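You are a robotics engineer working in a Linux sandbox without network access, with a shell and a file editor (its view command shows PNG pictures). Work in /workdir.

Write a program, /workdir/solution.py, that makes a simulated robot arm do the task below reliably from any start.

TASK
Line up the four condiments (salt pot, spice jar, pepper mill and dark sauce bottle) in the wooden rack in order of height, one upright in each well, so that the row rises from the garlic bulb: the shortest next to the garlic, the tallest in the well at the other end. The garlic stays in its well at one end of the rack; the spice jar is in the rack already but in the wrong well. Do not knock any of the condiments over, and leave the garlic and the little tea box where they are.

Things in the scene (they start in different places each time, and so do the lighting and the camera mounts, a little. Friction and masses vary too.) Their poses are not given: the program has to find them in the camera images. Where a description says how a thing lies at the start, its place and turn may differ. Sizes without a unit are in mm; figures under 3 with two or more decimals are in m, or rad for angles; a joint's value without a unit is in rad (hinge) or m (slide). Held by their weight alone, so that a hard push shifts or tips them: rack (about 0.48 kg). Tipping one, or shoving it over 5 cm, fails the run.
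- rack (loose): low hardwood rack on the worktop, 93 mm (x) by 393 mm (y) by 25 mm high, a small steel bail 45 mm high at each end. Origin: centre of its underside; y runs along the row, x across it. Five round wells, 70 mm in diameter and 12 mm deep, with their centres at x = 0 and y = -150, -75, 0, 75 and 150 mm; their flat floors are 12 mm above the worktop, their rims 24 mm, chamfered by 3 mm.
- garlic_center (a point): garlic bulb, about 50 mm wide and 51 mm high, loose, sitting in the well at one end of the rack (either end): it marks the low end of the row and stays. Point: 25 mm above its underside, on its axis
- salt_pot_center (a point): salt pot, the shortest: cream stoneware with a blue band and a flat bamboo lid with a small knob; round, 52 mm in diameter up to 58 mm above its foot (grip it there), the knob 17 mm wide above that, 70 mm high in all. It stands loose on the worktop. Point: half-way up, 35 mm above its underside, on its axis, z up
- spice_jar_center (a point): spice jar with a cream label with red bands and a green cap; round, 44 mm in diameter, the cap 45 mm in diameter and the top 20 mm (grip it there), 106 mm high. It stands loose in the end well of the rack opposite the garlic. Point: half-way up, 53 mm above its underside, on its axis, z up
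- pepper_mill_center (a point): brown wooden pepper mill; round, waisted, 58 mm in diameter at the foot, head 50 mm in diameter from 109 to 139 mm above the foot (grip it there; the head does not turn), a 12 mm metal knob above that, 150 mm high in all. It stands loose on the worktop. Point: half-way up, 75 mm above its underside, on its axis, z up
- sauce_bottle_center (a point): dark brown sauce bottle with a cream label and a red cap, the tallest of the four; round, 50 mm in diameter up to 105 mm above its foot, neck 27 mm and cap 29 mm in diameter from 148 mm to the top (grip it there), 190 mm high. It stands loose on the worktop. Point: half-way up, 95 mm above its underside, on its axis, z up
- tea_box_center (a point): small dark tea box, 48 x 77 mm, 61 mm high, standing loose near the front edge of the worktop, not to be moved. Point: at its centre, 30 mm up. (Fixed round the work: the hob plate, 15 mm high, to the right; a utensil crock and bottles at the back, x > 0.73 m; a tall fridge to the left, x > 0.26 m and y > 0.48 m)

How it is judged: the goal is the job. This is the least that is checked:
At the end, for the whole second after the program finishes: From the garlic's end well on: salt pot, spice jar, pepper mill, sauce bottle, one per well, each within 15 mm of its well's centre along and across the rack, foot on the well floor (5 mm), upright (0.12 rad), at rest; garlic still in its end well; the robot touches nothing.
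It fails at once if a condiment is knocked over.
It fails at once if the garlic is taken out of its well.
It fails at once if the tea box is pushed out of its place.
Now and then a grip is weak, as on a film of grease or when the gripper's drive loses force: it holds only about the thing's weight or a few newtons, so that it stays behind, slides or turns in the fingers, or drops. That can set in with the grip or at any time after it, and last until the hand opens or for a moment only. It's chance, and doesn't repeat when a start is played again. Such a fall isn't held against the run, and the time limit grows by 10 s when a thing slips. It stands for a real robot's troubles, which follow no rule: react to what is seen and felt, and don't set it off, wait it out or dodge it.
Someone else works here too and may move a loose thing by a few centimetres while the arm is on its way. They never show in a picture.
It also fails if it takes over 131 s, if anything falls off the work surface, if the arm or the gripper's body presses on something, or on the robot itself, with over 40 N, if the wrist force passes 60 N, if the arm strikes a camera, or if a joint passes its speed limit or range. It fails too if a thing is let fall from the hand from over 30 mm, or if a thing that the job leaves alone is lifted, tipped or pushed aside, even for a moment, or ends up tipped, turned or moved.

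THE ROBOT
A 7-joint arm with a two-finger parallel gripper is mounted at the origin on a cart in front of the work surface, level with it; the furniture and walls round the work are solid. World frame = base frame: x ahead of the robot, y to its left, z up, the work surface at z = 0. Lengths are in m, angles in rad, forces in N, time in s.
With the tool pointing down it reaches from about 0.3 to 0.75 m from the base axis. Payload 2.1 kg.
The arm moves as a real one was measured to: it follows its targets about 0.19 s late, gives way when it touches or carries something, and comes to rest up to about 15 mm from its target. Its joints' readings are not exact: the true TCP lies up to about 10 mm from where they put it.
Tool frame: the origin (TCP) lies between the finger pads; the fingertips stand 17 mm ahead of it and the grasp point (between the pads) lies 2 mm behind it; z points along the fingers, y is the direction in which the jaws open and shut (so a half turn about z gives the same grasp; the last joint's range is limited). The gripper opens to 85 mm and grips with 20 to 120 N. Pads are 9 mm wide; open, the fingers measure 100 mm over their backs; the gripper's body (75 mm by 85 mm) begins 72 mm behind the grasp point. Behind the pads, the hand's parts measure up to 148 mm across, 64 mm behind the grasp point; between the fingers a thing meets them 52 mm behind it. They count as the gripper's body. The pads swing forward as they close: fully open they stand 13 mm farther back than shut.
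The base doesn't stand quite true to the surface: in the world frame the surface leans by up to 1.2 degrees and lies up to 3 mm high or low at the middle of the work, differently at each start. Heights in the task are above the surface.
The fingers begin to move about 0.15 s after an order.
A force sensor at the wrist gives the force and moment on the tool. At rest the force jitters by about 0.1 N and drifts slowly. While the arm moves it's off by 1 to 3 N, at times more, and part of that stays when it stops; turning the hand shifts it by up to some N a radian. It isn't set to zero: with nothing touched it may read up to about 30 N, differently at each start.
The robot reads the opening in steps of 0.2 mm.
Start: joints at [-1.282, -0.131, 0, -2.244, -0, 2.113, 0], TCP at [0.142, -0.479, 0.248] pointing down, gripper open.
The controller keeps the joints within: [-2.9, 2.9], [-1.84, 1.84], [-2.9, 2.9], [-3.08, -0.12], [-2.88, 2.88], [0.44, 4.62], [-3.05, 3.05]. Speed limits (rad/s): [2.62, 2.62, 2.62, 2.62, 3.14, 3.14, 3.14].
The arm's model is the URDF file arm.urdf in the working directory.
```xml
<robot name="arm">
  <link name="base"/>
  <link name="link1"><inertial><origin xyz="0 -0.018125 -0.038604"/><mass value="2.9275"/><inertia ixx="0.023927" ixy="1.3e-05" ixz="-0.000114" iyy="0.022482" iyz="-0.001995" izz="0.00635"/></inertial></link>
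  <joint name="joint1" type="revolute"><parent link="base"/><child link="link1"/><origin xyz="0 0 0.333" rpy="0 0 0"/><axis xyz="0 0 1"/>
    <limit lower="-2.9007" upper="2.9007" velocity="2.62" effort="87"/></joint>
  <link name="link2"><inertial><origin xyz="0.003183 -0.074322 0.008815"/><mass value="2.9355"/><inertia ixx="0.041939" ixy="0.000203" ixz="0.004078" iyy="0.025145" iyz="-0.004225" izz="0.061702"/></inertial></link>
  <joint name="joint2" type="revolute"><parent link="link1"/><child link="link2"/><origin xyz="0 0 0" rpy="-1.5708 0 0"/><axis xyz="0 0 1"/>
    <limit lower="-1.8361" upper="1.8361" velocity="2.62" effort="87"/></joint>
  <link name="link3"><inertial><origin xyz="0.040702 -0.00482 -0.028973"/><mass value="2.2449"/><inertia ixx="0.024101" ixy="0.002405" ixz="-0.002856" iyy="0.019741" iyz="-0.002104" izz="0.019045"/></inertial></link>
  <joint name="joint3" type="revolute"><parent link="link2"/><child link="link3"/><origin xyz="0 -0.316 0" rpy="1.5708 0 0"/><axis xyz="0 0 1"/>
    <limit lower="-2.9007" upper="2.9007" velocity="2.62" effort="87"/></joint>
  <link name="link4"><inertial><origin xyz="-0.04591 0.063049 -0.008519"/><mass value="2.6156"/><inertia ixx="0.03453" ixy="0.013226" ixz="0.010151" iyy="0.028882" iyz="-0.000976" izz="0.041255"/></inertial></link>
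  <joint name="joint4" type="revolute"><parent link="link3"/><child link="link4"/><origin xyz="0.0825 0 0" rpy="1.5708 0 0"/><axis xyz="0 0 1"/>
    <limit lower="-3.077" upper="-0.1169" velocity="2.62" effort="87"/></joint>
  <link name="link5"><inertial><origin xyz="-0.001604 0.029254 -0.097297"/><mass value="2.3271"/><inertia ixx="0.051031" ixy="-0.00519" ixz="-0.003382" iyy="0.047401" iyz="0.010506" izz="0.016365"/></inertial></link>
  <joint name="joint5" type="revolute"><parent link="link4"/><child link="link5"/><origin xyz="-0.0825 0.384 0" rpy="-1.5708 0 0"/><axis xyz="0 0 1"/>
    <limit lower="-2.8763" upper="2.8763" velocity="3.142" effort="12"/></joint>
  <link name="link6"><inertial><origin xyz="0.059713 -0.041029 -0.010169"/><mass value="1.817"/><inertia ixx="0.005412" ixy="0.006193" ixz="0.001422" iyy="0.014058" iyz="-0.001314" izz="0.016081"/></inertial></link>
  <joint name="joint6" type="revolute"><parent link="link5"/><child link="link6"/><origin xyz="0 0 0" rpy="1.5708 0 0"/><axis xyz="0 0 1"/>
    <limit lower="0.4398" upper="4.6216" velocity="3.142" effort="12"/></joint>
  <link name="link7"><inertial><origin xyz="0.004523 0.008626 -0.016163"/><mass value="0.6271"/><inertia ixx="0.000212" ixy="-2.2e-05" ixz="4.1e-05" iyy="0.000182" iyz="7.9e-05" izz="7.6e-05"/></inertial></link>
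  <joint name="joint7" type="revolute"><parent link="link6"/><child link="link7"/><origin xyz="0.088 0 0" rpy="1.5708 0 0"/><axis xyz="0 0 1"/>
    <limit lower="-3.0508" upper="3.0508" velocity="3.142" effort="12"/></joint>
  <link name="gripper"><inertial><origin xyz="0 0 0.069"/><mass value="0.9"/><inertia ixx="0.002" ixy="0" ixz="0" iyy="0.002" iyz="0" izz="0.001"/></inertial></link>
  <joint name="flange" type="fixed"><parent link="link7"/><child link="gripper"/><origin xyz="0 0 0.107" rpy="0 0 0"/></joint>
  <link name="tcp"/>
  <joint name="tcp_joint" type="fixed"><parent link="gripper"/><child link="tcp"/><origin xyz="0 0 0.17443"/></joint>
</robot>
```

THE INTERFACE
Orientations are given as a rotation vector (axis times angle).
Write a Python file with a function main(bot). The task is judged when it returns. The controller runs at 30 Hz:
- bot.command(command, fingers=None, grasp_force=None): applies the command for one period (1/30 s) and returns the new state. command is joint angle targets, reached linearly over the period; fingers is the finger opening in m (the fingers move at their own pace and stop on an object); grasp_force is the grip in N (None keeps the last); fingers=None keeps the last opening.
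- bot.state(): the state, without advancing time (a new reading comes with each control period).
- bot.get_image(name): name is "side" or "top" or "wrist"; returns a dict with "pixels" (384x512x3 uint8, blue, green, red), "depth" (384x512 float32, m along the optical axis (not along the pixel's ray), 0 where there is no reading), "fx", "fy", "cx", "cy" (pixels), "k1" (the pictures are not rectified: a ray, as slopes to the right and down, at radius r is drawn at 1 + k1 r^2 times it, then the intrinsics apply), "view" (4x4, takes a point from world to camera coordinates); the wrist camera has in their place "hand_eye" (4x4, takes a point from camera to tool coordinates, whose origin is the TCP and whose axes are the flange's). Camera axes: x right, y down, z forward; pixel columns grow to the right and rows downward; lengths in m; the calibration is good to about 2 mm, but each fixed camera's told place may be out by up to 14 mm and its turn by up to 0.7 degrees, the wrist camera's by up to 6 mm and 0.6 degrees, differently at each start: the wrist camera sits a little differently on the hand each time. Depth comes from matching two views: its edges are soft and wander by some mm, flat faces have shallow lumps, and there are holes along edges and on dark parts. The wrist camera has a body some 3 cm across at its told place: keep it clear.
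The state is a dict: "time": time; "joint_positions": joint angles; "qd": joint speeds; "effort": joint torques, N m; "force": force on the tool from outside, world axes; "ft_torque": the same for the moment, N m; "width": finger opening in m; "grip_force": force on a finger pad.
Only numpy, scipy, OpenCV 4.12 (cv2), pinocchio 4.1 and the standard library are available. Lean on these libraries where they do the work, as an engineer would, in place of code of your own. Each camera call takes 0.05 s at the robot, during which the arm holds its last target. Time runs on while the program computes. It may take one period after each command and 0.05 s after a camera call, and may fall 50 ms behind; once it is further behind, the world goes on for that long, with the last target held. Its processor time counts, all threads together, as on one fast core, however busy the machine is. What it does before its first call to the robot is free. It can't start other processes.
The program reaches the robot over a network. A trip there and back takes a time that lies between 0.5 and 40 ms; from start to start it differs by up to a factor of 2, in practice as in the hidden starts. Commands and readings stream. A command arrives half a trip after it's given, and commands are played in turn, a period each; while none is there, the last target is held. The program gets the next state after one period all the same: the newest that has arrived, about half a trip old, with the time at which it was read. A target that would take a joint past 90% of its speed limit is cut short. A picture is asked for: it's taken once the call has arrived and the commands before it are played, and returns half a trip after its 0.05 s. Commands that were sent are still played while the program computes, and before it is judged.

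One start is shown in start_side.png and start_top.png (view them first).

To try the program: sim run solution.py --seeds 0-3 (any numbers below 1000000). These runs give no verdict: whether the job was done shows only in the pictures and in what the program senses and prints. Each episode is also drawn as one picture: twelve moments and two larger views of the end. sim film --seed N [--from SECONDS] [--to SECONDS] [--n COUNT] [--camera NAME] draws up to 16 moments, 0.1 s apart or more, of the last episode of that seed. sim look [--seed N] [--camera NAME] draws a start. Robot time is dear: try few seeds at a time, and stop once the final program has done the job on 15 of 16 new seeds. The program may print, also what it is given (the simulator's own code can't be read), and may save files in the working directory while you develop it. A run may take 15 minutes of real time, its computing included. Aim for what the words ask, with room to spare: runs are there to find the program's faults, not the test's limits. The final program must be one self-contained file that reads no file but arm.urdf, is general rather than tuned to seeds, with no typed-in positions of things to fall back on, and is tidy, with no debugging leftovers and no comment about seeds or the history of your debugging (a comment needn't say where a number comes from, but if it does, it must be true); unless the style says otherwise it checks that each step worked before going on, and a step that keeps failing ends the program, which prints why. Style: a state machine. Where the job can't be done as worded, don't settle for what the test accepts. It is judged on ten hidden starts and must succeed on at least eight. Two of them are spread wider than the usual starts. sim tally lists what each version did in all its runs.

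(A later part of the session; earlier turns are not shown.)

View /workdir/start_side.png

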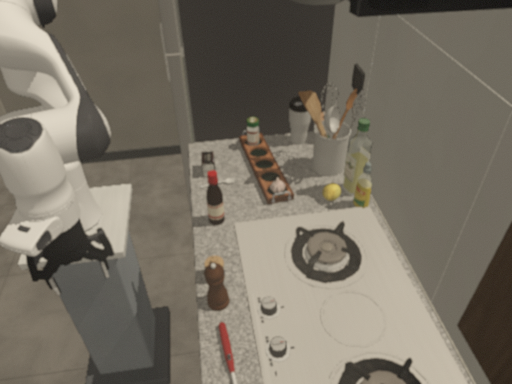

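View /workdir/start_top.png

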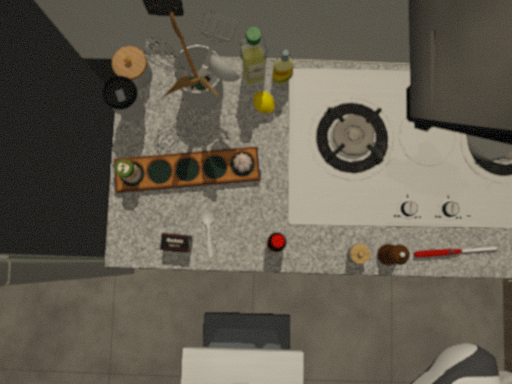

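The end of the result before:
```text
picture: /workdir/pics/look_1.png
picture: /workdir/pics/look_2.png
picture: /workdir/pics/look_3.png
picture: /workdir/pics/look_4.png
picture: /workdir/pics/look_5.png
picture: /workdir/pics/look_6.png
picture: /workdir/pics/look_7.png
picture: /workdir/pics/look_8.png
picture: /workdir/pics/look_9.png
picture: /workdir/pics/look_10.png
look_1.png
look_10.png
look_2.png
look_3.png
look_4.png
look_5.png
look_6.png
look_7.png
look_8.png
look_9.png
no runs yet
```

```bash
cd /workdir; mkdir -p dev; python -c "
import cv2,numpy as np
I=[cv2.imread(f'pics/look_{i}.png') for i in range(1,11)]
print([i.shape for i in I])
I=[cv2.resize(i,(512,384)) for i in I]+[np.zeros((384,512,3),np.uint8)]*2
cv2.imwrite('dev/m.png',np.vstack([np.hstack(I[i*3:i*3+3]) for i in range(4)]))"
```

View /workdir/dev/m.png

```text
[(384, 512, 3), (384, 512, 3), (384, 512, 3), (384, 512, 3), (384, 512, 3), (384, 512, 3), (384, 512, 3), (384, 512, 3), (384, 512, 3), (384, 512, 3)]
```

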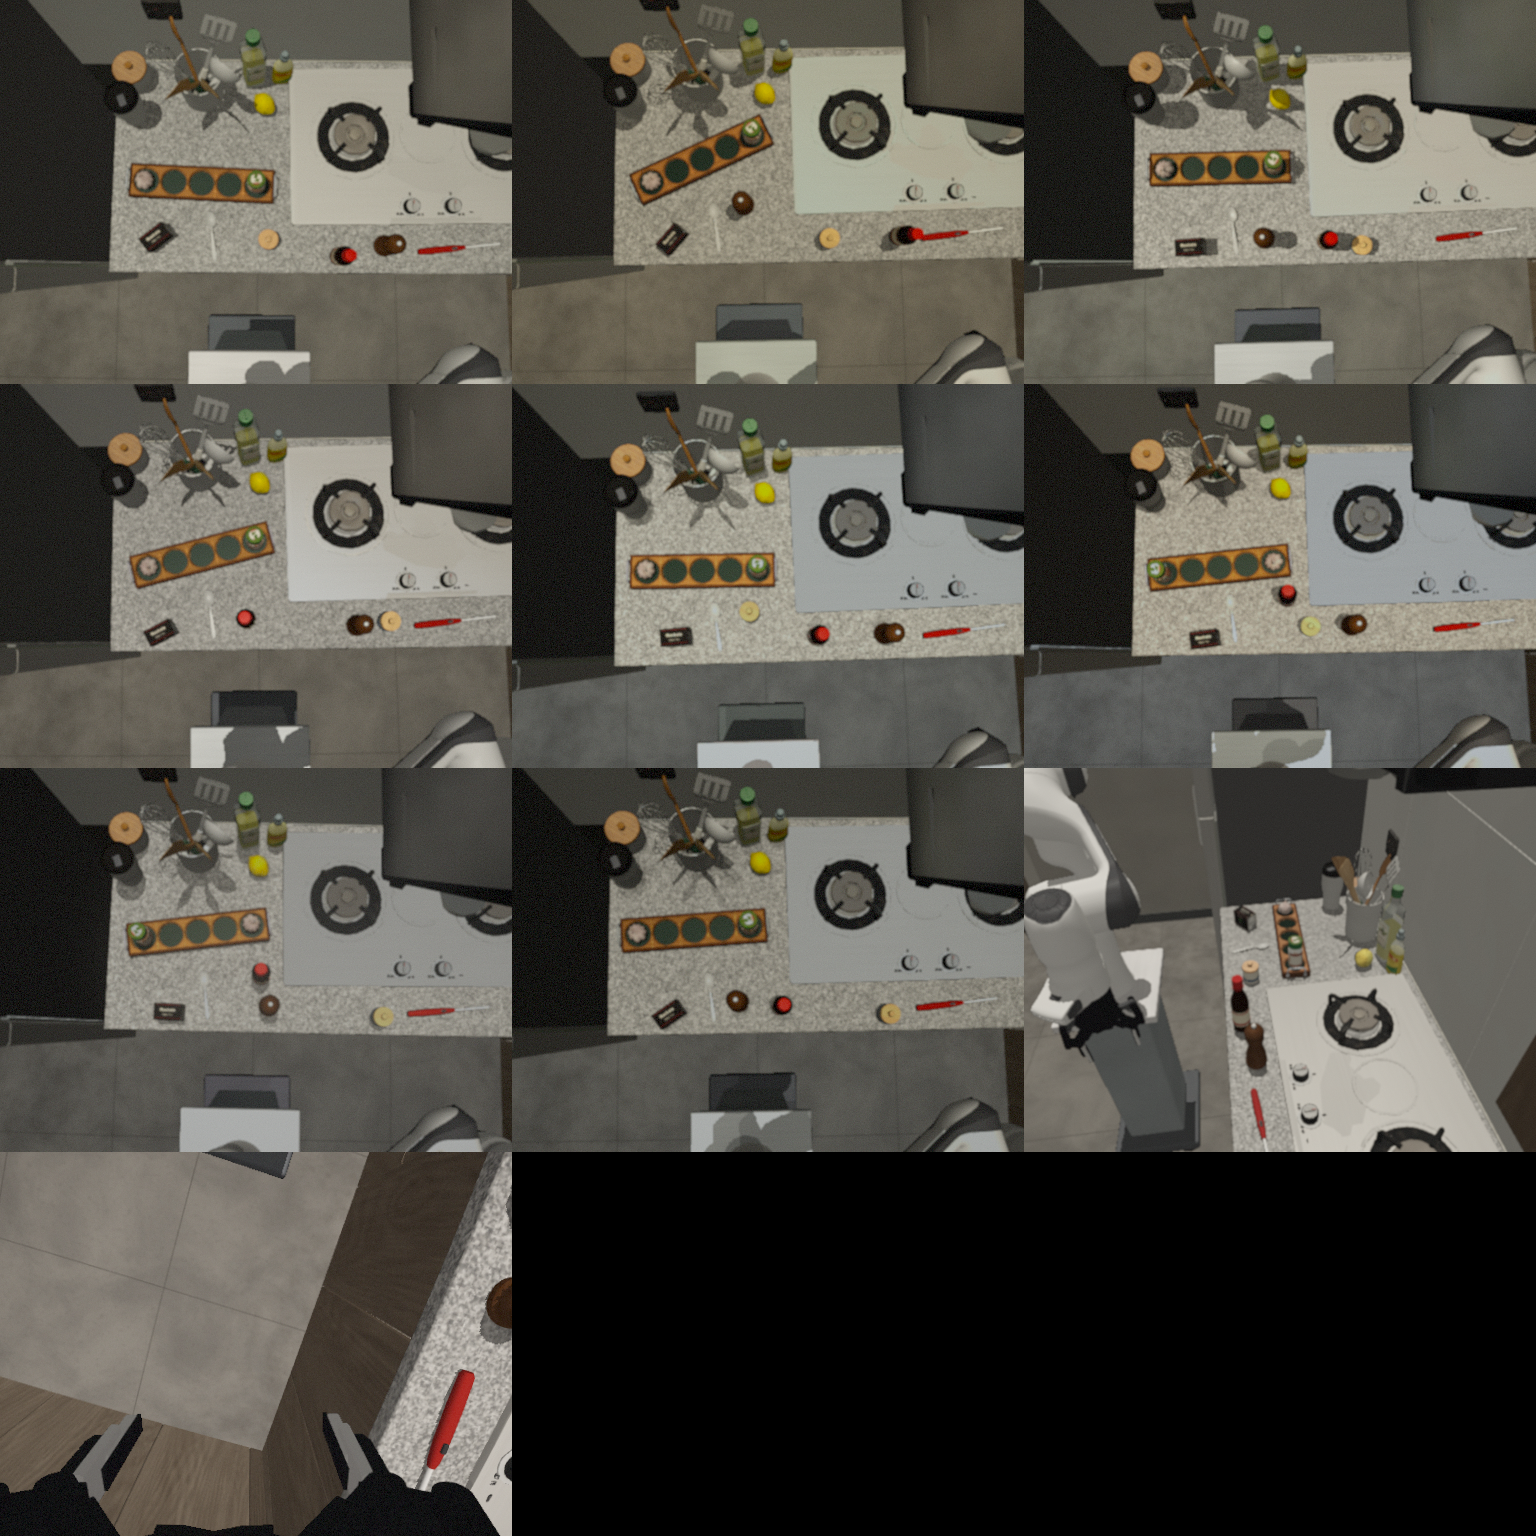

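```bash
cd /workdir; cat > dev/p0.py <<'E'
import numpy as np, pickle
def main(bot):
    np.set_printoptions(precision=4,suppress=True)
    s=bot.state(); print(s)
    D={}
    for n in ['top','side','wrist']:
        im=bot.get_image(n); D[n]=im
        print(n,{k:v for k,v in im.items() if k not in('pixels','depth')})
        if 'view' in im: print(np.linalg.inv(im['view']))
    pickle.dump(D,open('dev/p0.pkl','wb'))
E
sim run dev/p0.py --seeds 0
python - <<'E'
import pickle,numpy as np,cv2
D=pickle.load(open('dev/p0.pkl','rb'))
out=[]
for n in ['top','side']:
    im=D[n];v,u=np.mgrid[:384,:512]
    x=(u-im['cx'])/im['fx'];y=(v-im['cy'])/im['fy'];a,b=x.copy(),y.copy()
    for i in range(8):
        f=1+im['k1']*(a*a+b*b);a=x/f;b=y/f
    d=im['depth'];P=np.dstack([a*d,b*d,d]);T=np.linalg.inv(im['view']);W=P@T[:3,:3].T+T[:3,3]
    z=cv2.applyColorMap(np.clip((W[...,2]+.02)/.25*255,0,255).astype(np.uint8),cv2.COLORMAP_TURBO);z[d==0]=255
    out.append(np.hstack([im['pixels'],z]))
cv2.imwrite('dev/m.png',cv2.resize(np.vstack(out),None,fx=1.8,fy=1.8,interpolation=cv2.INTER_NEAREST))
E
```

View /workdir/dev/m.png

```text
seed 0: ran (1.45 s)
  peaks (forces smoothed over 0.04 s; joint_speed as a share of its limit): {'wrist_N': 0.07, 'joint_speed': 0.0}
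  printed:
    {'time': 0.0, 'joint_positions': array([-1.282 , -0.1322,  0.0006, -2.243 , -0.    ,  2.1126,  0.0001]), 'qd': array([-0.0011, -0.0005, -0.001 , -0.    ,  0.0007,  0.001 ,  0.0009]), 'effort': array([ -0.1429, -25.7953,  -0.3071,  22.9859,   0.6887,   2.3314,
            -0.0299]), 'force': array([  3.8069,   7.3304, -12.2793]), 'ft_torque': array([ 0.2375, -0.0093,  0.0667]), 'grip_force': 0.0, 'width': 0.085383}
    top {'fx': 512.082799844652, 'fy': 512.082799844652, 'cx': 257.0605259241821, 'cy': 194.75296889597826, 'k1': -0.04366127795291829, 'view': array([[-0.003 , -0.9999, -0.0097, -0.0167],
           [-0.9915,  0.0043, -0.1303,  0.5684],
           [ 0.1304,  0.0092, -0.9914,  1.3304],
           [ 0.    ,  0.    ,  0.    ,  1.    ]])}
    [[-0.003  -0.9915  0.1304  0.39  ]
     [-0.9999  0.0043  0.0092 -0.0315]
     [-0.0097 -0.1303 -0.9914  1.3929]
     [ 0.      0.      0.      1.    ]]
    side {'fx': 422.7240919990775, 'fy': 422.7240919990775, 'cx': 256.7149103560072, 'cy': 186.9889896992314, 'k1': -0.02127078152667821, 'view': array([[ 0.9902, -0.1374, -0.0265, -0.5325],
           [-0.1083, -0.6318, -0.7675,  0.096 ],
           [ 0.0887,  0.7629, -0.6405,  1.3474],
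           [ 0.    ,  0.    ,  0.    ,  1.    ]])}
    [[ 0.9902 -0.1083  0.0887  0.4181]
     [-0.1374 -0.6318  0.7629 -1.0404]
     [-0.0265 -0.7675 -0.6405  0.9225]
     [ 0.      0.      0.      1.    ]]
    wrist {'fx': 368.2599375430968, 'fy': 368.2599375430968, 'cx': 257.42080843258464, 'cy': 193.97960912141937, 'k1': -0.0698978640005941, 'hand_eye': array([[ 0.0013,  0.9608,  0.2771, -0.0782],
           [-1.    ,  0.0012,  0.0008, -0.0149],
           [ 0.0004, -0.2771,  0.9608, -0.1549],
           [ 0.    ,  0.    ,  0.    ,  1.    ]])}
1 run
```

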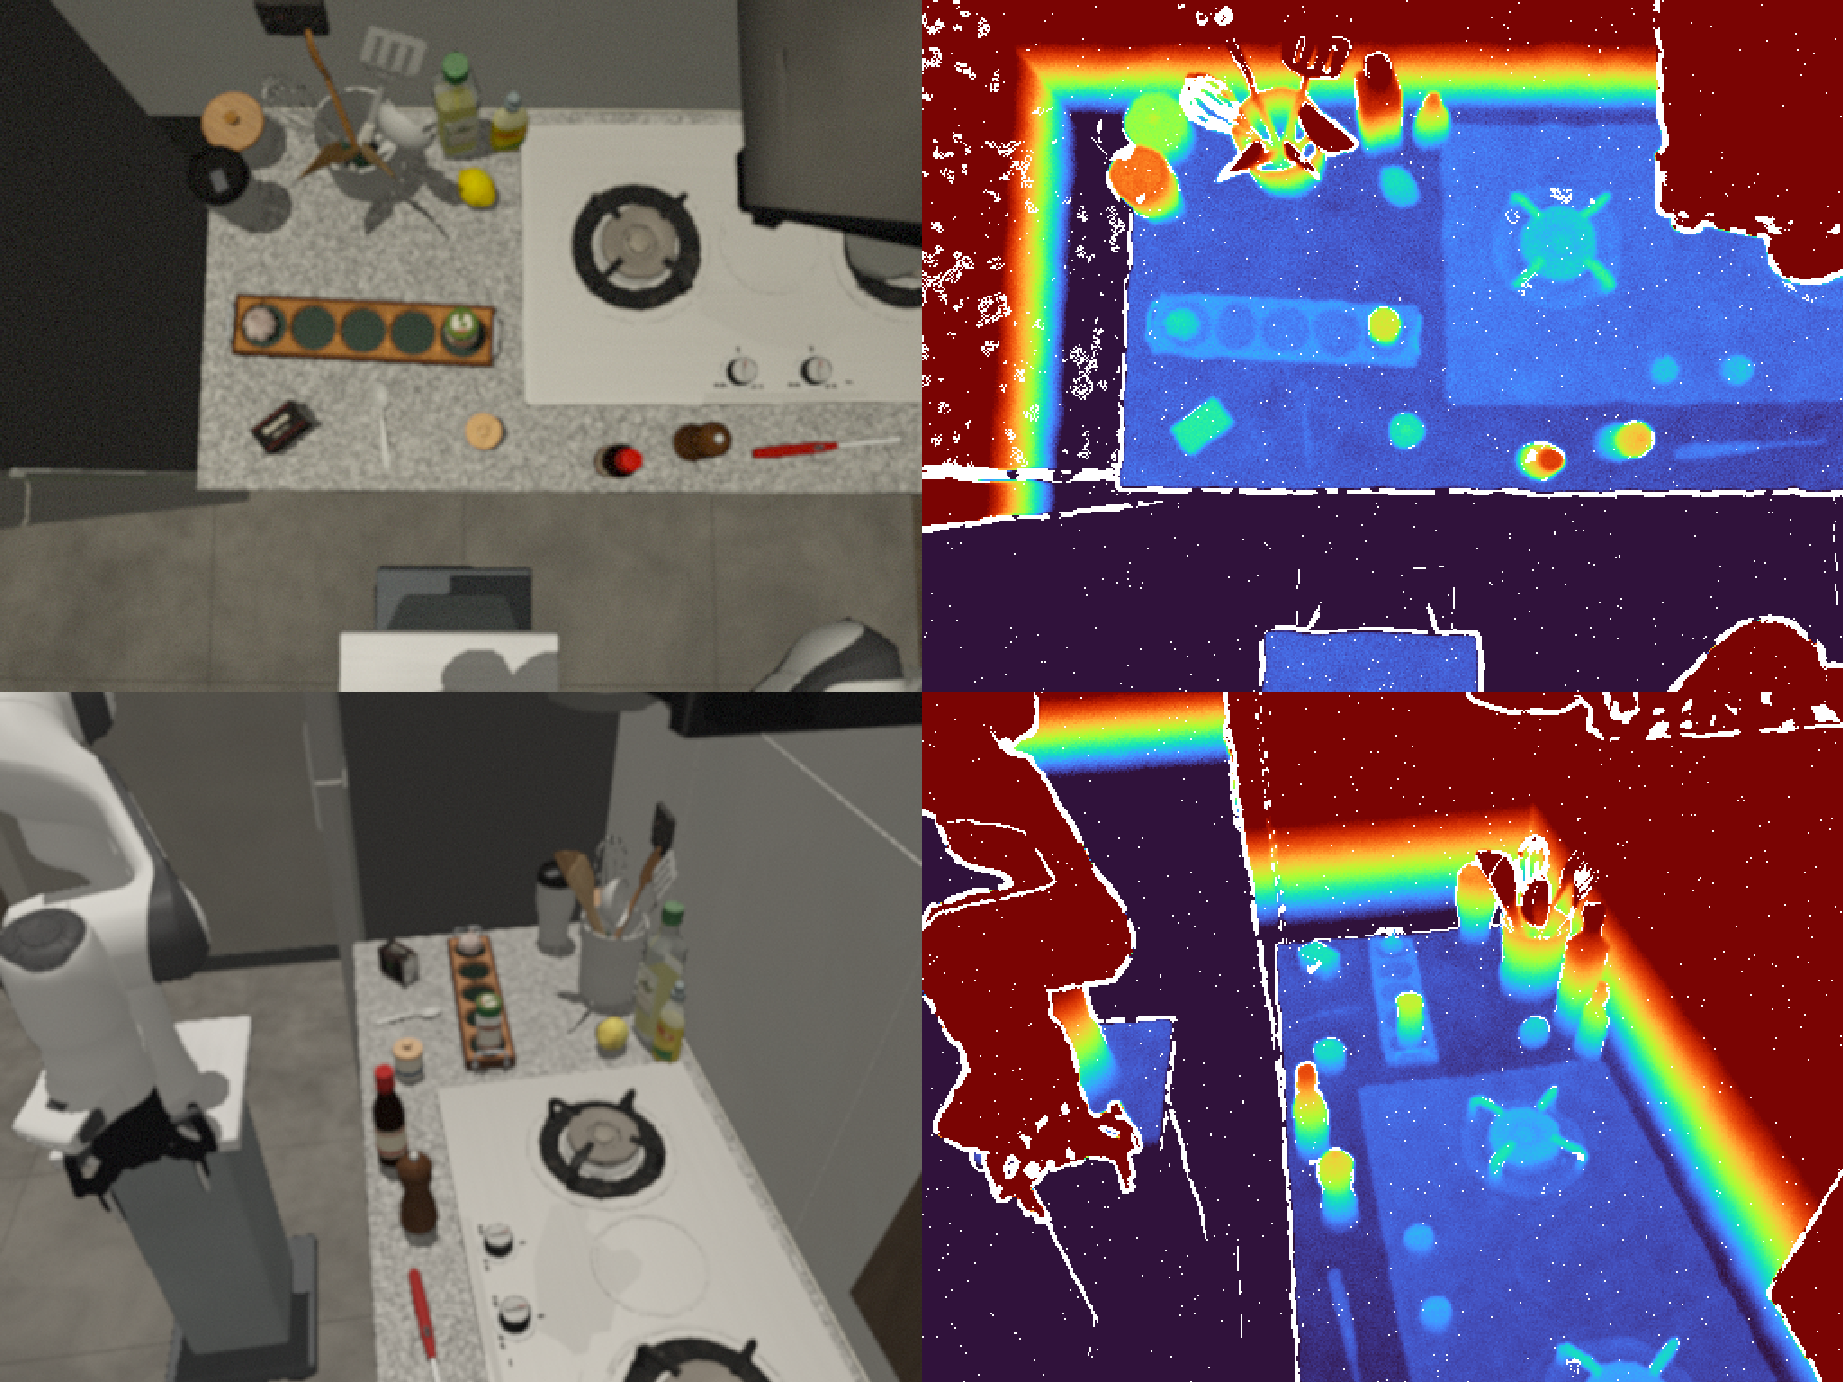

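```bash
cd /workdir; cat > dev/p1.py <<'E'
import numpy as np, pickle, pinocchio as pin
M=pin.buildModelFromUrdf('arm.urdf');Dt=M.createData();F=M.getFrameId('tcp')
def fk(q):
    pin.framesForwardKinematics(M,Dt,q);return Dt.oMf[F].homogeneous.copy()
def rot(yaw):
    c,s=np.cos(yaw),np.sin(yaw);return np.array([[c,s,0],[s,-c,0],[0,0,-1.]])
def ik(p,R,q):
    q=q.copy();q[2]=0;k=[0,1,3,4,5,6]
    for i in range(20):
        T=fk(q);e=np.r_[p-T[:3,3],pin.log3(R@T[:3,:3].T)]
        if abs(e).max()<1e-5:break
        J=pin.computeFrameJacobian(M,Dt,q,F,pin.LOCAL_WORLD_ALIGNED)[:,k]
        q[k]+=np.linalg.solve(J,e)
    return q
def main(bot):
    L=[];I=[];st=dict(q=bot.state()['joint_positions'].copy(),p=np.array([.142,-.479,.248]),y=-1.282)
    def cmd(q,f=None):
        s=bot.command(q,f);L.append((q.copy(),s));st['q']=q
    def go(p,y,T,hold=25,f=None):
        p=np.array(p);n=int(T*30)
        for i in range(1,n+1):
            u=i/n;u=u**3*(10-15*u+6*u*u)
            cmd(ik(st['p']+u*(p-st['p']),rot(st['y']+u*(y-st['y'])),st['q']),f)
        st['p']=p;st['y']=y
        for i in range(hold):cmd(st['q'],f)
    def pic():
        I.append((bot.get_image('wrist'),bot.state(),len(L)))
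    top=bot.get_image('top');pic()
    go([.25,-.42,.33],-1.,1.,f=0.);pic()
    go([.36,-.30,.25],0,1.5,f=.085);pic()
    go([.37,-.05,.25],0,1.5);pic()
    go([.37,-.05,.13],0,1.);pic()
    go([.37,-.05,.25],0,1.,0)
    go([.52,.12,.25],0,1.5);pic()
    go([.52,.12,.25],1.57,1.7);pic()
    go([.52,.12,.25],-1.57,3);pic()
    go([.52,.0,.17],-1.57,1.2);pic()
    go([.525,.0,.17],-1.57,.3)
    go([.53,.0,.17],-1.57,.3)
    go([.53,.005,.17],-1.57,.3)
    go([.53,.01,.17],-1.57,.3)
    go([.53,.01,.22],-1.57,2)
    go([.53,.01,.17],-1.57,2)
    pickle.dump((L,I,top),open('dev/p1.pkl','wb'))
E
sim run dev/p1.py --seeds 0
cat > dev/u.py <<'E'
import pickle,numpy as np,cv2,sys
sys.path.insert(0,'/workdir/dev');sys.path.insert(0,'/workdir')
from p1 import fk,pin,M,Dt,F
np.set_printoptions(precision=4,suppress=True,linewidth=180)
def cloud(im,T):
    v,u=np.mgrid[:384,:512]
    x=(u-im['cx'])/im['fx'];y=(v-im['cy'])/im['fy'];a,b=x.copy(),y.copy()
    for i in range(8):
        f=1+im['k1']*(a*a+b*b);a=x/f;b=y/f
    d=im['depth'];P=np.dstack([a*d,b*d,d]);return P@T[:3,:3].T+T[:3,3]
def cm(z,lo,hi,d=None):
    c=cv2.applyColorMap(np.clip((z-lo)/(hi-lo)*255,0,255).astype(np.uint8),cv2.COLORMAP_TURBO)
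    if d is not None:c[d==0]=255
    return c
def plot(series,w=1800,h=220):
    out=[]
    for name,t,Y in series:
        Y=np.asarray(Y).reshape(len(t),-1);t=np.asarray(t);im=np.full((h,w,3),255,np.uint8);lo,hi=Y.min(),Y.max()+1e-9
        X=((t-t[0])/(t[-1]-t[0])*(w-1))
        for s in range(int(t[0])+1,int(t[-1])+1):
            x=int((s-t[0])/(t[-1]-t[0])*(w-1));cv2.line(im,(x,0),(x,h),(225,225,225));cv2.putText(im,str(s),(x,h-3),0,.35,(0,0,0))
        y0=int((hi)/(hi-lo)*(h-20)+10);cv2.line(im,(0,y0),(w,y0),(180,180,180))
        for k in range(Y.shape[1]):
            cv2.polylines(im,[np.c_[X,(hi-Y[:,k])/(hi-lo)*(h-20)+10].astype(np.int32)],False,[(0,0,255),(0,160,0),(255,0,0),(0,160,200),(200,0,200),(160,160,0),(0,0,0)][k],1,cv2.LINE_AA)
        cv2.putText(im,f'{name} [{lo:.4g},{hi:.4g}]',(5,15),0,.5,(0,0,0));cv2.line(im,(0,h-1),(w,h-1),(0,0,0));out.append(im)
    return np.vstack(out)
E
python - <<'E'
import sys;sys.path.insert(0,'dev')
from u import *
L,I,top=pickle.load(open('dev/p1.pkl','rb'))
o=[]
for im,s,k in I:
    W=cloud(im,fk(s['joint_positions'])@im['hand_eye']);o.append(np.hstack([im['pixels'],cm(W[...,2],-.02,.2,im['depth'])]))
o.append(o[0]*0)
cv2.imwrite('dev/m.png',np.vstack([np.hstack(o[i:i+2]) for i in range(0,10,2)]))
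t=np.array([s['time'] for q,s in L]);Q=np.array([q for q,s in L]);A=np.array([s['joint_positions'] for q,s in L])
Pc=np.array([fk(q)[:3,3] for q in Q]);Pa=np.array([fk(q)[:3,3] for q in A])
sh=lambda X,n:np.r_[[X[0]]*n,X[:-n]]
cv2.imwrite('dev/m2.png',plot([('p',t,Pc),('err mm',t,1e3*(Pa-sh(Pc,6))),('qerr',t,A-sh(Q,6)),('F',t,[s['force']-L[0][1]['force'] for q,s in L]),('w',t,[s['width'] for q,s in L])],h=280))
for im,s,k in I[1:]:print(A[k-1]-Q[k-1],(Pa-Pc)[k-1])
E
```

View /workdir/dev/m.png

View /workdir/dev/m2.png

```text
seed 0: ran (32.08 s)
  peaks (forces smoothed over 0.04 s; joint_speed as a share of its limit): {'wrist_N': 1.47, 'joint_speed': 0.62}
seed 0 drawn, picture: /workdir/pics/film_2_0.png
1 run
[-0.0055 -0.0032  0.0122 -0.0073 -0.      0.024   0.016 ] [ 0.0049 -0.0021  0.0002]
[-0.0085  0.0019  0.0125  0.017   0.     -0.0268  0.0145] [0.0004 0.0017 0.0046]
[-0.0144  0.0246  0.0125  0.0205  0.      0.0068 -0.0167] [ 0.0077 -0.0029  0.0008]
[-0.0144  0.0016  0.0125  0.0087  0.     -0.02   -0.0167] [-0.0016 -0.0015  0.0011]
[-0.0144 -0.0074  0.0117 -0.0112  0.      0.0151 -0.0173] [ 0.0007 -0.0014  0.0001]
[-0.013  -0.0075  0.0117 -0.0112  0.      0.0151  0.0115] [ 0.0005 -0.0006  0.0001]
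[-0.013  -0.0075  0.0104 -0.0113 -0.      0.0151 -0.0172] [ 0.0006 -0.0013  0.0002]
[ 0.0042  0.004  -0.0046  0.0172  0.     -0.0294  0.0124] [-0.0008 -0.0002  0.0028]
```

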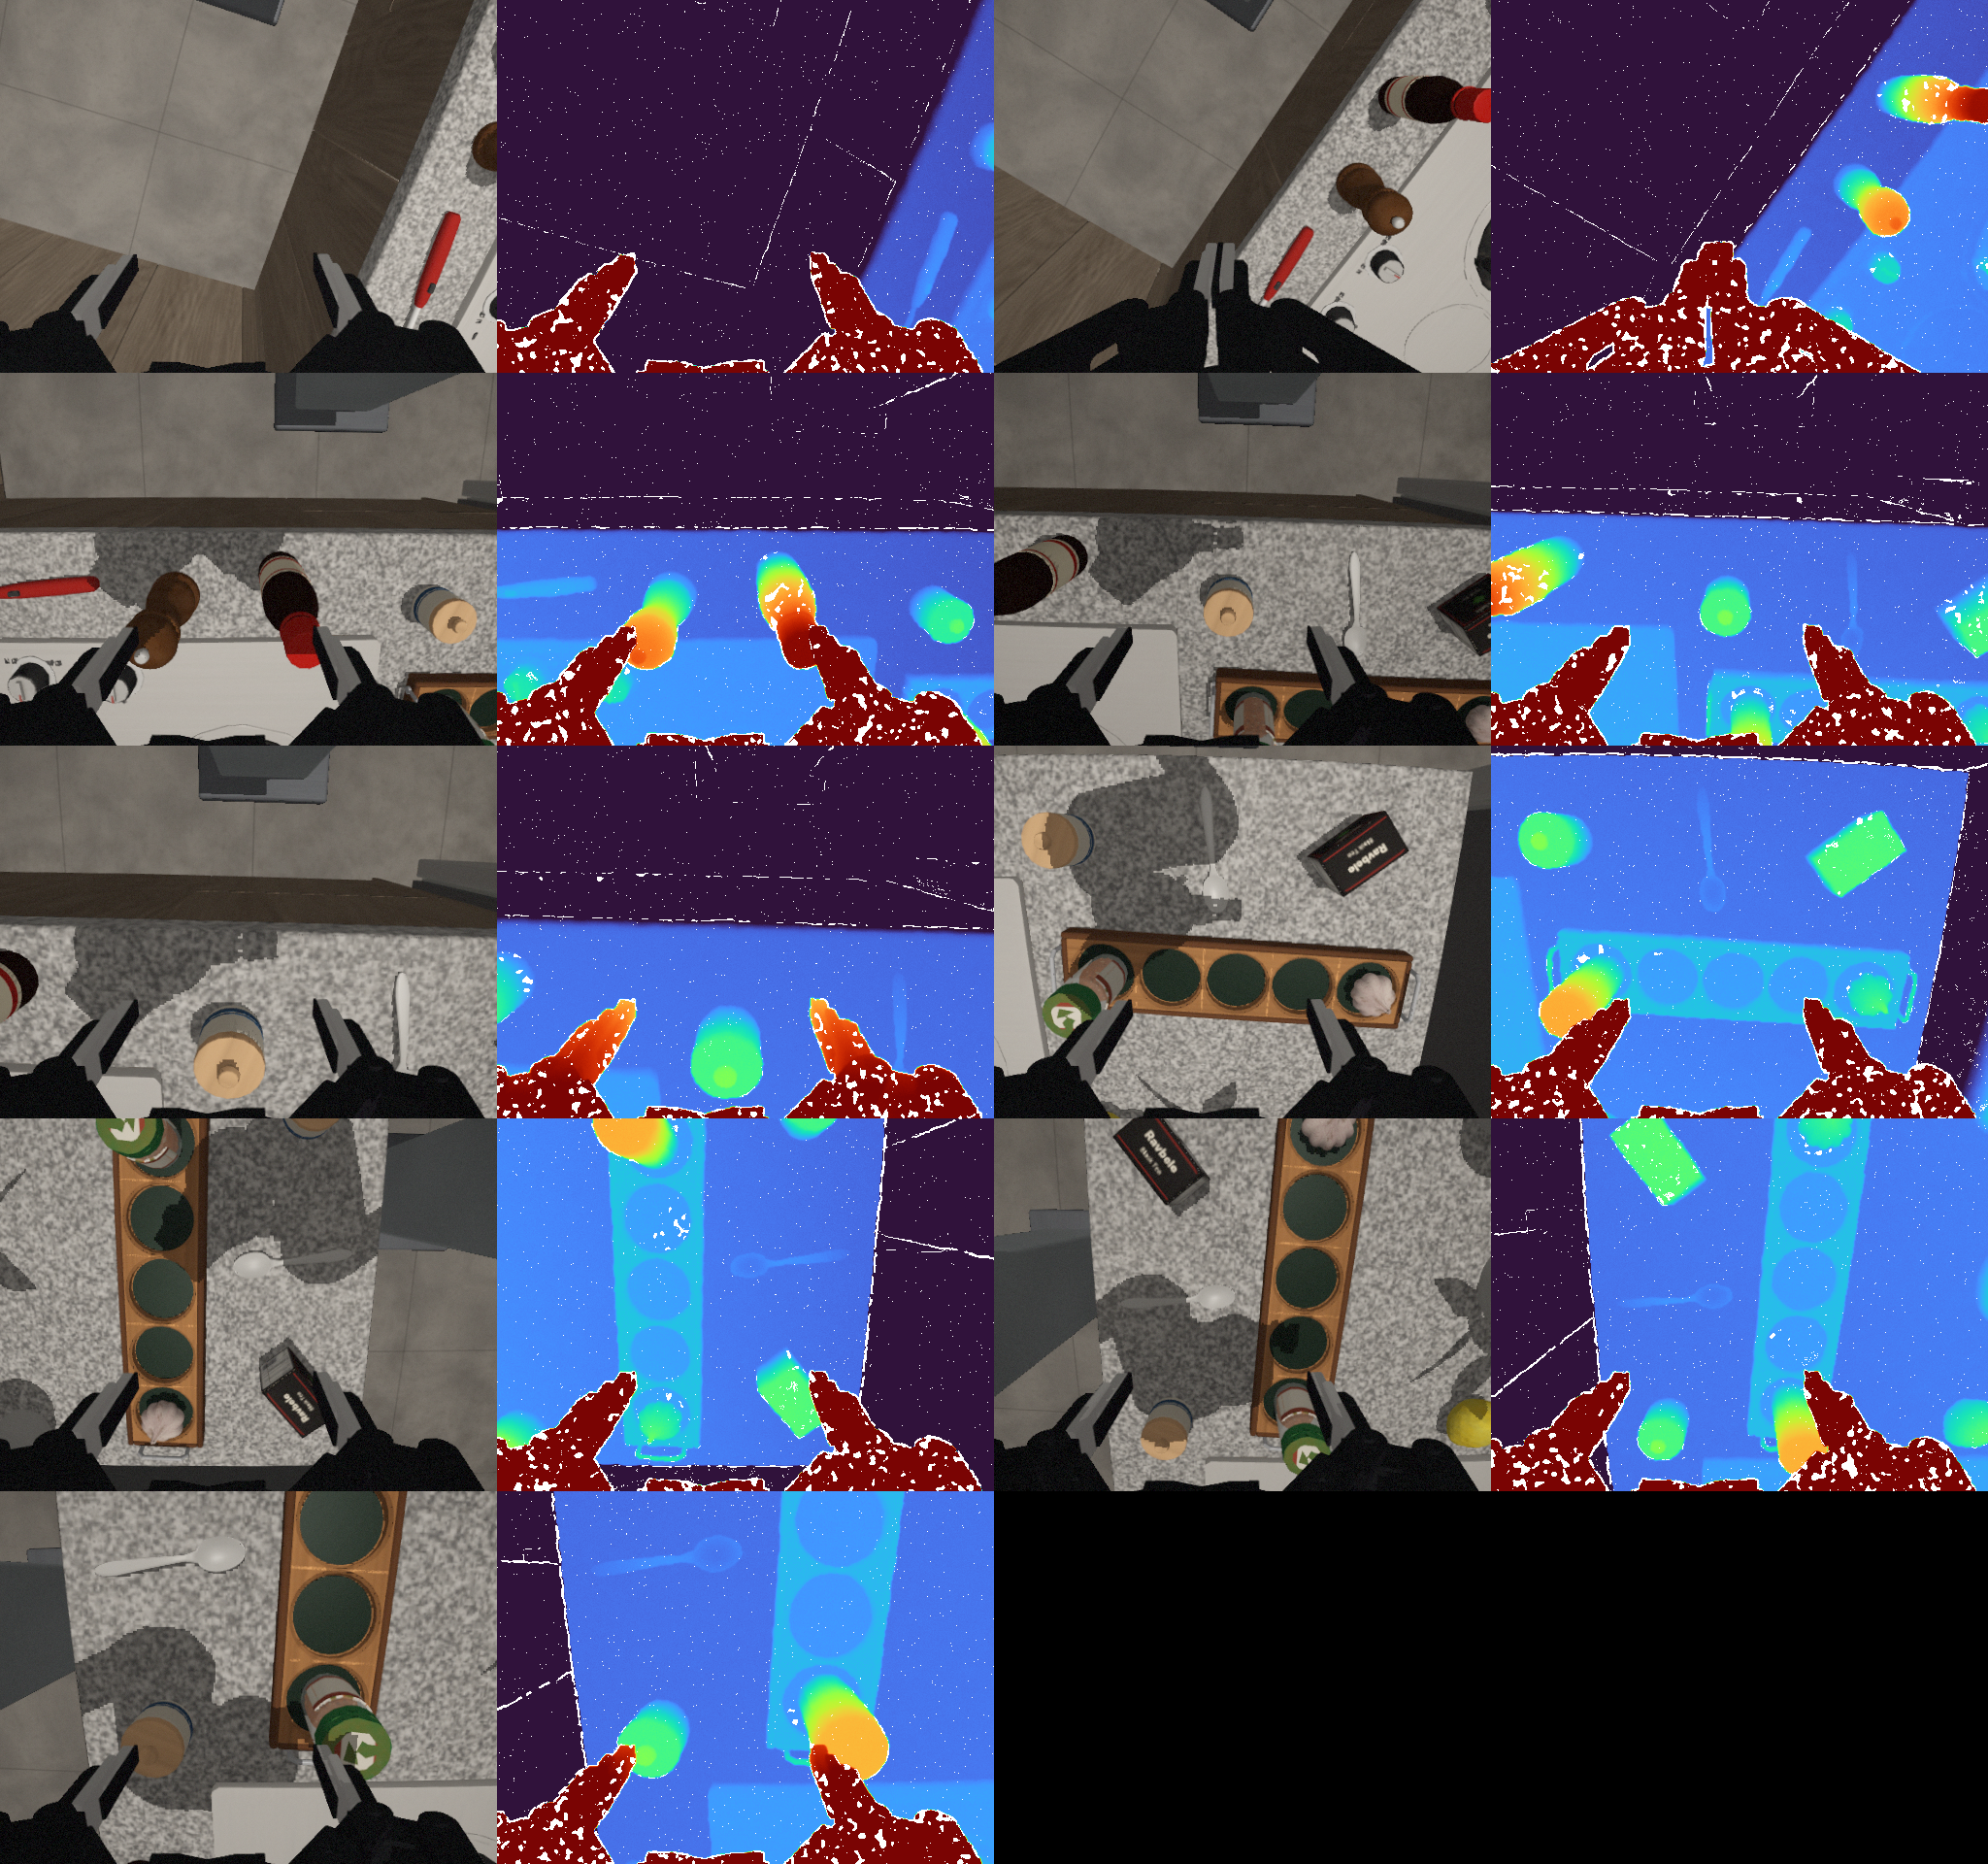

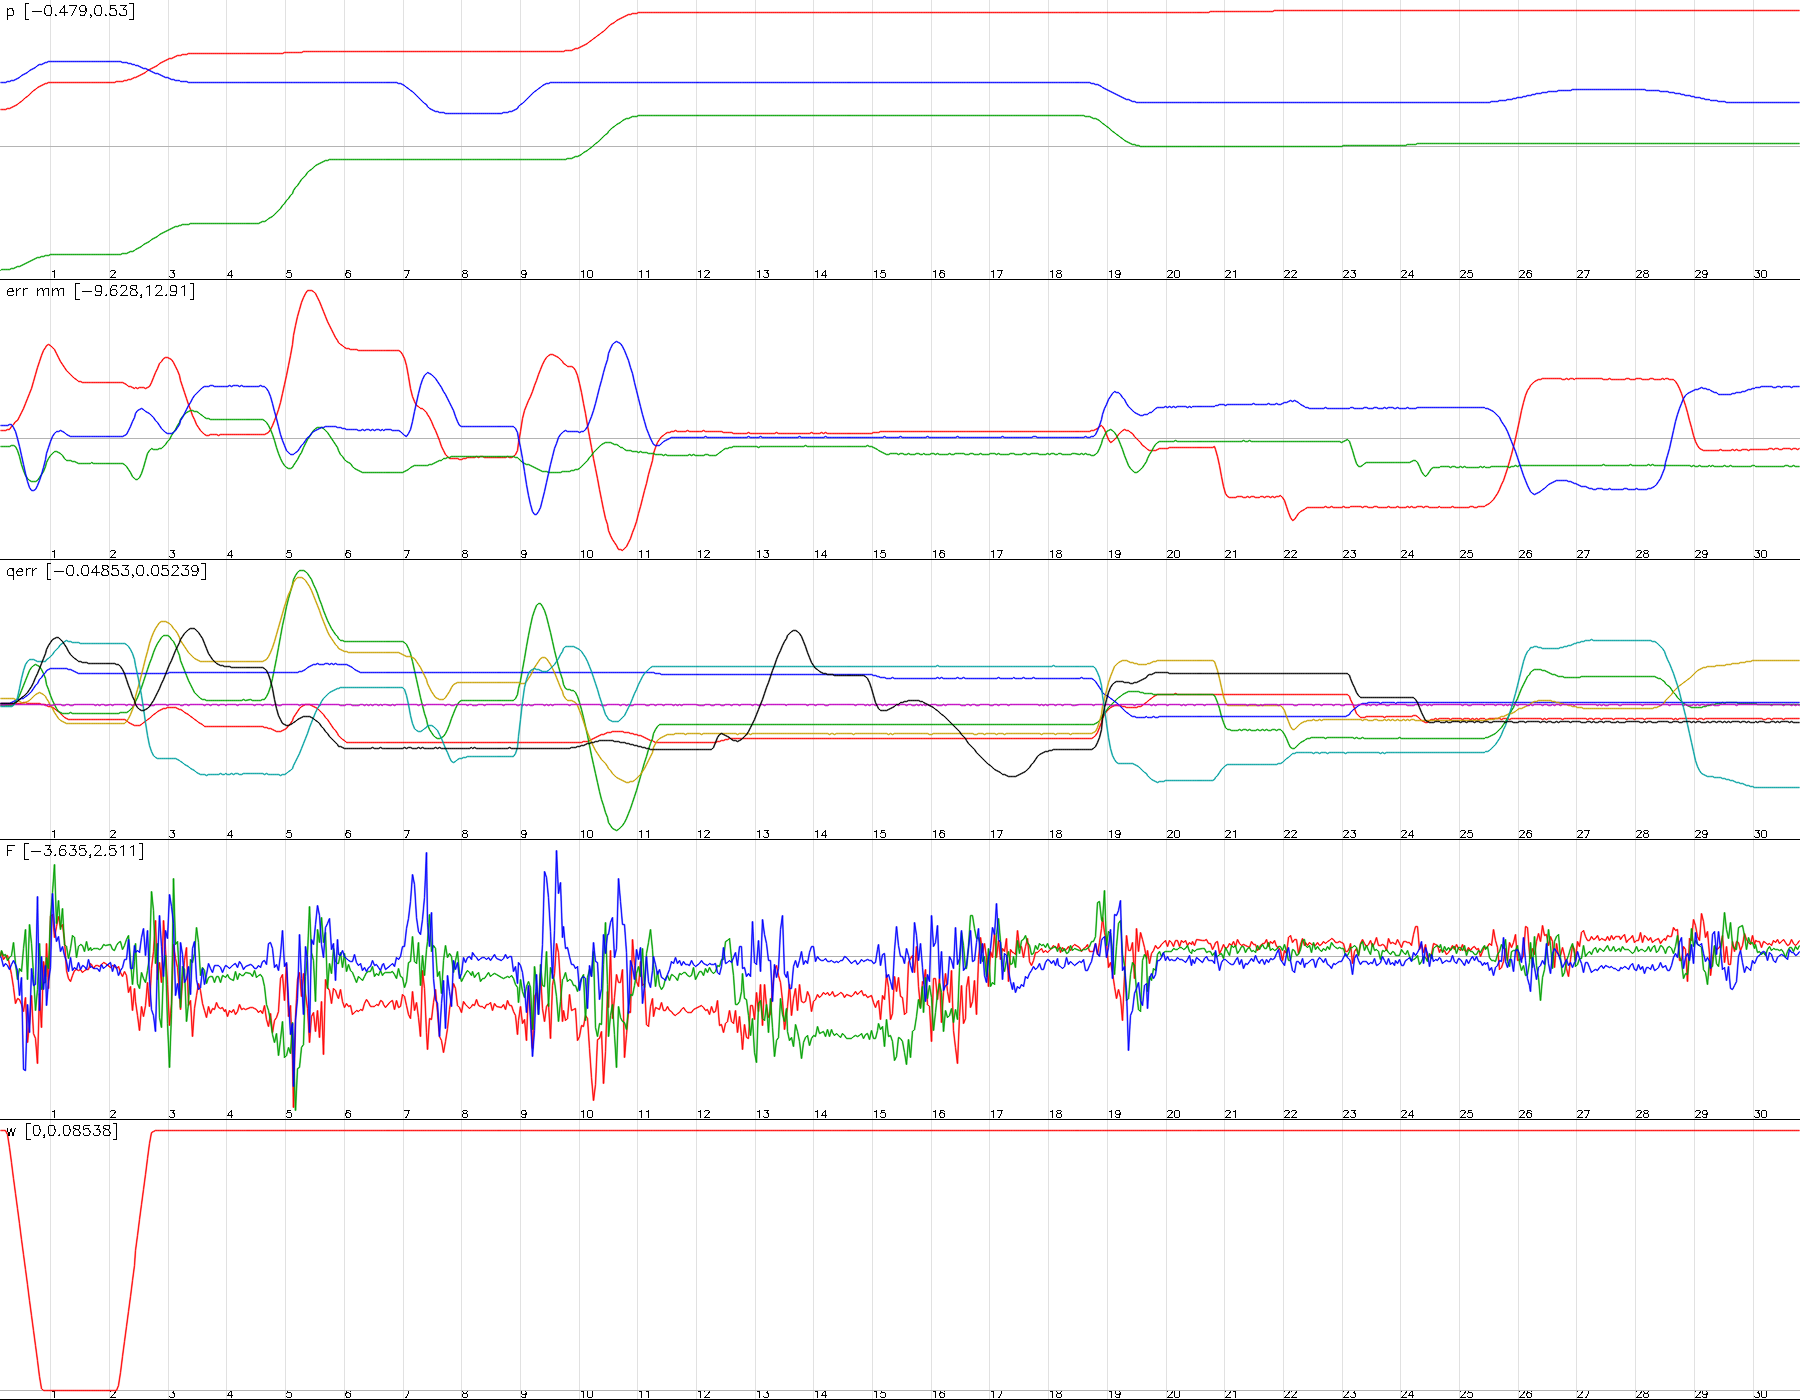

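```bash
cd /workdir; cat > dev/id.py <<'E'
from u import *
from scipy.optimize import least_squares
L,I,top=pickle.load(open('dev/p1.pkl','rb'))
t=np.array([s['time'] for q,s in L]);Q=np.array([q for q,s in L]);A=np.array([s['joint_positions'] for q,s in L]);V=np.array([s['qd'] for q,s in L]);E=np.array([s['effort'] for q,s in L])
print(np.diff(t)[:70],t[0])
from scipy.signal import savgol_filter
Acc=savgol_filter(V,7,2,deriv=1,delta=1/30,axis=0)
G=np.array([pin.rnea(M,Dt,a,v,ac).copy() for a,v,ac in zip(A,V,Acc)]);G0=np.array([pin.computeGeneralizedGravity(M,Dt,a).copy() for a in A])
J=np.array([pin.computeFrameJacobian(M,Dt,a,M.getFrameId('gripper'),pin.LOCAL_WORLD_ALIGNED) for a in A])
Jl=np.einsum('nki,nkj->nij',J[:,:3],J[:,:3]);Jr=np.einsum('nki,nkj->nij',J[:,3:],J[:,3:])
n=np.arange(len(t))
for d in [1,2,3,4]:
    Qd=np.array([np.interp(n-d,n,Q[:,k]) for k in range(7)]).T
    def res(x):
        K=x[0]*Jl+x[1]*Jr+np.diag(np.r_[40,x[2:8]]);B=x[8]*Jl+x[9]*Jr+np.diag(x[10:17])
        tau=np.einsum('nij,nj->ni',K,Qd-A)-np.einsum('nij,nj->ni',B,V)-(G-G0)-x[24:31]*Acc
        r=tau-x[17:24]*np.sign(V)
        return np.r_[r[abs(V)>.015],.03*(x[:8]/x0[:8]-1)*30]
    x0=np.r_[400,15,30,50,25,35,25,10,37,2,4,6,5,5,3,2,1,[.5]*7,[0.1]*7]
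    r=least_squares(res,x0);print(d,np.std(r.fun),r.x)
cv2.imwrite('dev/m2.png',plot([('eff',t,E-G0),('V',t,V)],h=350))
# camera
o=[]
for im,s,k in I:
    T=fk(s['joint_positions'])@im['hand_eye'];W=cloud(im,T);m=(im['depth']>0)&(abs(W[...,2])<.02)&(W[...,0]>.33)
    P=W[m];
    if len(P)<100: continue
    w=P[:,2]<np.percentile(P[:,2],40)
    for i in range(10):
        c=np.linalg.lstsq(np.c_[P[w,:2]-[.45,0],np.ones(w.sum())],P[w,2])[0];r=P[:,2]-np.c_[P[:,:2]-[.45,0],np.ones(len(P))]@c;w=abs(r)<.003
    print(c,r[w].std(),w.sum())
for i in (0,1,4):
    im,s,k=I[i];W=cloud(im,im['hand_eye'])
    sl=np.s_[240:384,60:400];d=im['depth'][sl]
    o.append(np.hstack([im['pixels'][sl],cm(W[sl][...,0],-.02,.02,d),cm(W[sl][...,2],-.04,.03,d)]))
cv2.imwrite('dev/m.png',cv2.resize(np.vstack(o),None,fx=1.9,fy=1.9,interpolation=0))
E
python dev/id.py
```

View /workdir/dev/m.png

```text
[0.0334 0.0333 0.0333 0.0334 0.0333 0.0333 0.0334 0.0333 0.0333 0.0334 0.0333 0.0333 0.0334 0.0333 0.0333 0.0334 0.0333 0.0333 0.0334 0.0333 0.0333 0.0334 0.0333 0.0333 0.0334
 0.0333 0.0333 0.0334 0.0333 0.0333 0.0334 0.0333 0.0333 0.0334 0.0333 0.0333 0.0334 0.0333 0.0333 0.0334 0.0333 0.0333 0.0334 0.0333 0.0333 0.0334 0.0333 0.0333 0.0334 0.0333
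 0.0333 0.0334 0.0333 0.0333 0.0834 0.0333 0.0333 0.0334 0.0333 0.0333 0.0334 0.0333 0.0333 0.0334 0.0333 0.0333 0.0334 0.0333 0.0333 0.0334] 0.1333
1 0.1449895935027177 [ 224.1486   10.6987    9.1621   20.2473    0.9174   35.       11.0427    7.5885   27.6325    1.5697    6.2383    2.6152   -8.7022    0.6834  -86.3018    1.1069    1.3902
    0.6054    0.4981    0.3943    0.3652 -623.1892    0.3897    0.2417    0.1518   -0.4082   -0.5366   -0.2022 1003.186     0.0449    0.109 ]
2 0.16078005245243313 [ 258.6316   12.9492   10.3065   16.3448   -0.7801   35.       10.8371    6.672    26.4902    1.4984    4.8491    2.9543  -12.2279    0.2202   14.2296    0.7588    1.0386
    0.4975    0.4618    0.3455    0.3589  703.0858    0.3948    0.2494   -0.1738   -0.5074   -1.0767   -0.3508 -972.1364    0.0102    0.0263]
3 0.19545938848165093 [  268.8183    13.9768    11.2526    14.7621    -2.3346    35.         9.3285     4.692     20.9459     1.1655     3.4254     3.0977   -16.3582    -0.1666  -162.6207     0.3346
     0.6312     0.4039     0.3942     0.2951     0.3318   481.0385     0.3532     0.2302    -0.5041    -0.6906    -1.7697    -0.5204 -1017.9346    -0.0064    -0.0424]
4 0.23156332285233752 [242.9434  13.7469  12.1508  17.5845  -2.1124  35.       6.6489   2.9096  11.9565   0.7078   2.1085   2.9935 -19.3888  -0.2249 -24.9899  -0.0489   0.3369   0.3331   0.3035
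   0.2621   0.2853 718.27     0.2754   0.2034  -0.7724  -0.9082  -2.3542  -0.6594 339.3098  -0.0019  -0.0804]
[-0.0117 -0.012  -0.005 ] 0.0009071750526563249 19611
[ 0.0273 -0.0169 -0.0011] 0.0014864278589962377 28982
[ 0.0079 -0.0166  0.0025] 0.0008616495060015288 46535
[ 0.0164 -0.0101  0.0099] 0.0008596128134635657 58020
[ 0.0181 -0.0082  0.0096] 0.0007488757451381425 63410
[ 0.0198 -0.0062  0.0112] 0.0008413480008250575 99782
[0.0261 0.0047 0.0095] 0.0008226897902837921 86186
[0.0083 0.0005 0.0113] 0.0008265636791947045 94870
[ 0.0059 -0.0023  0.0097] 0.0007724189839566542 95395
```

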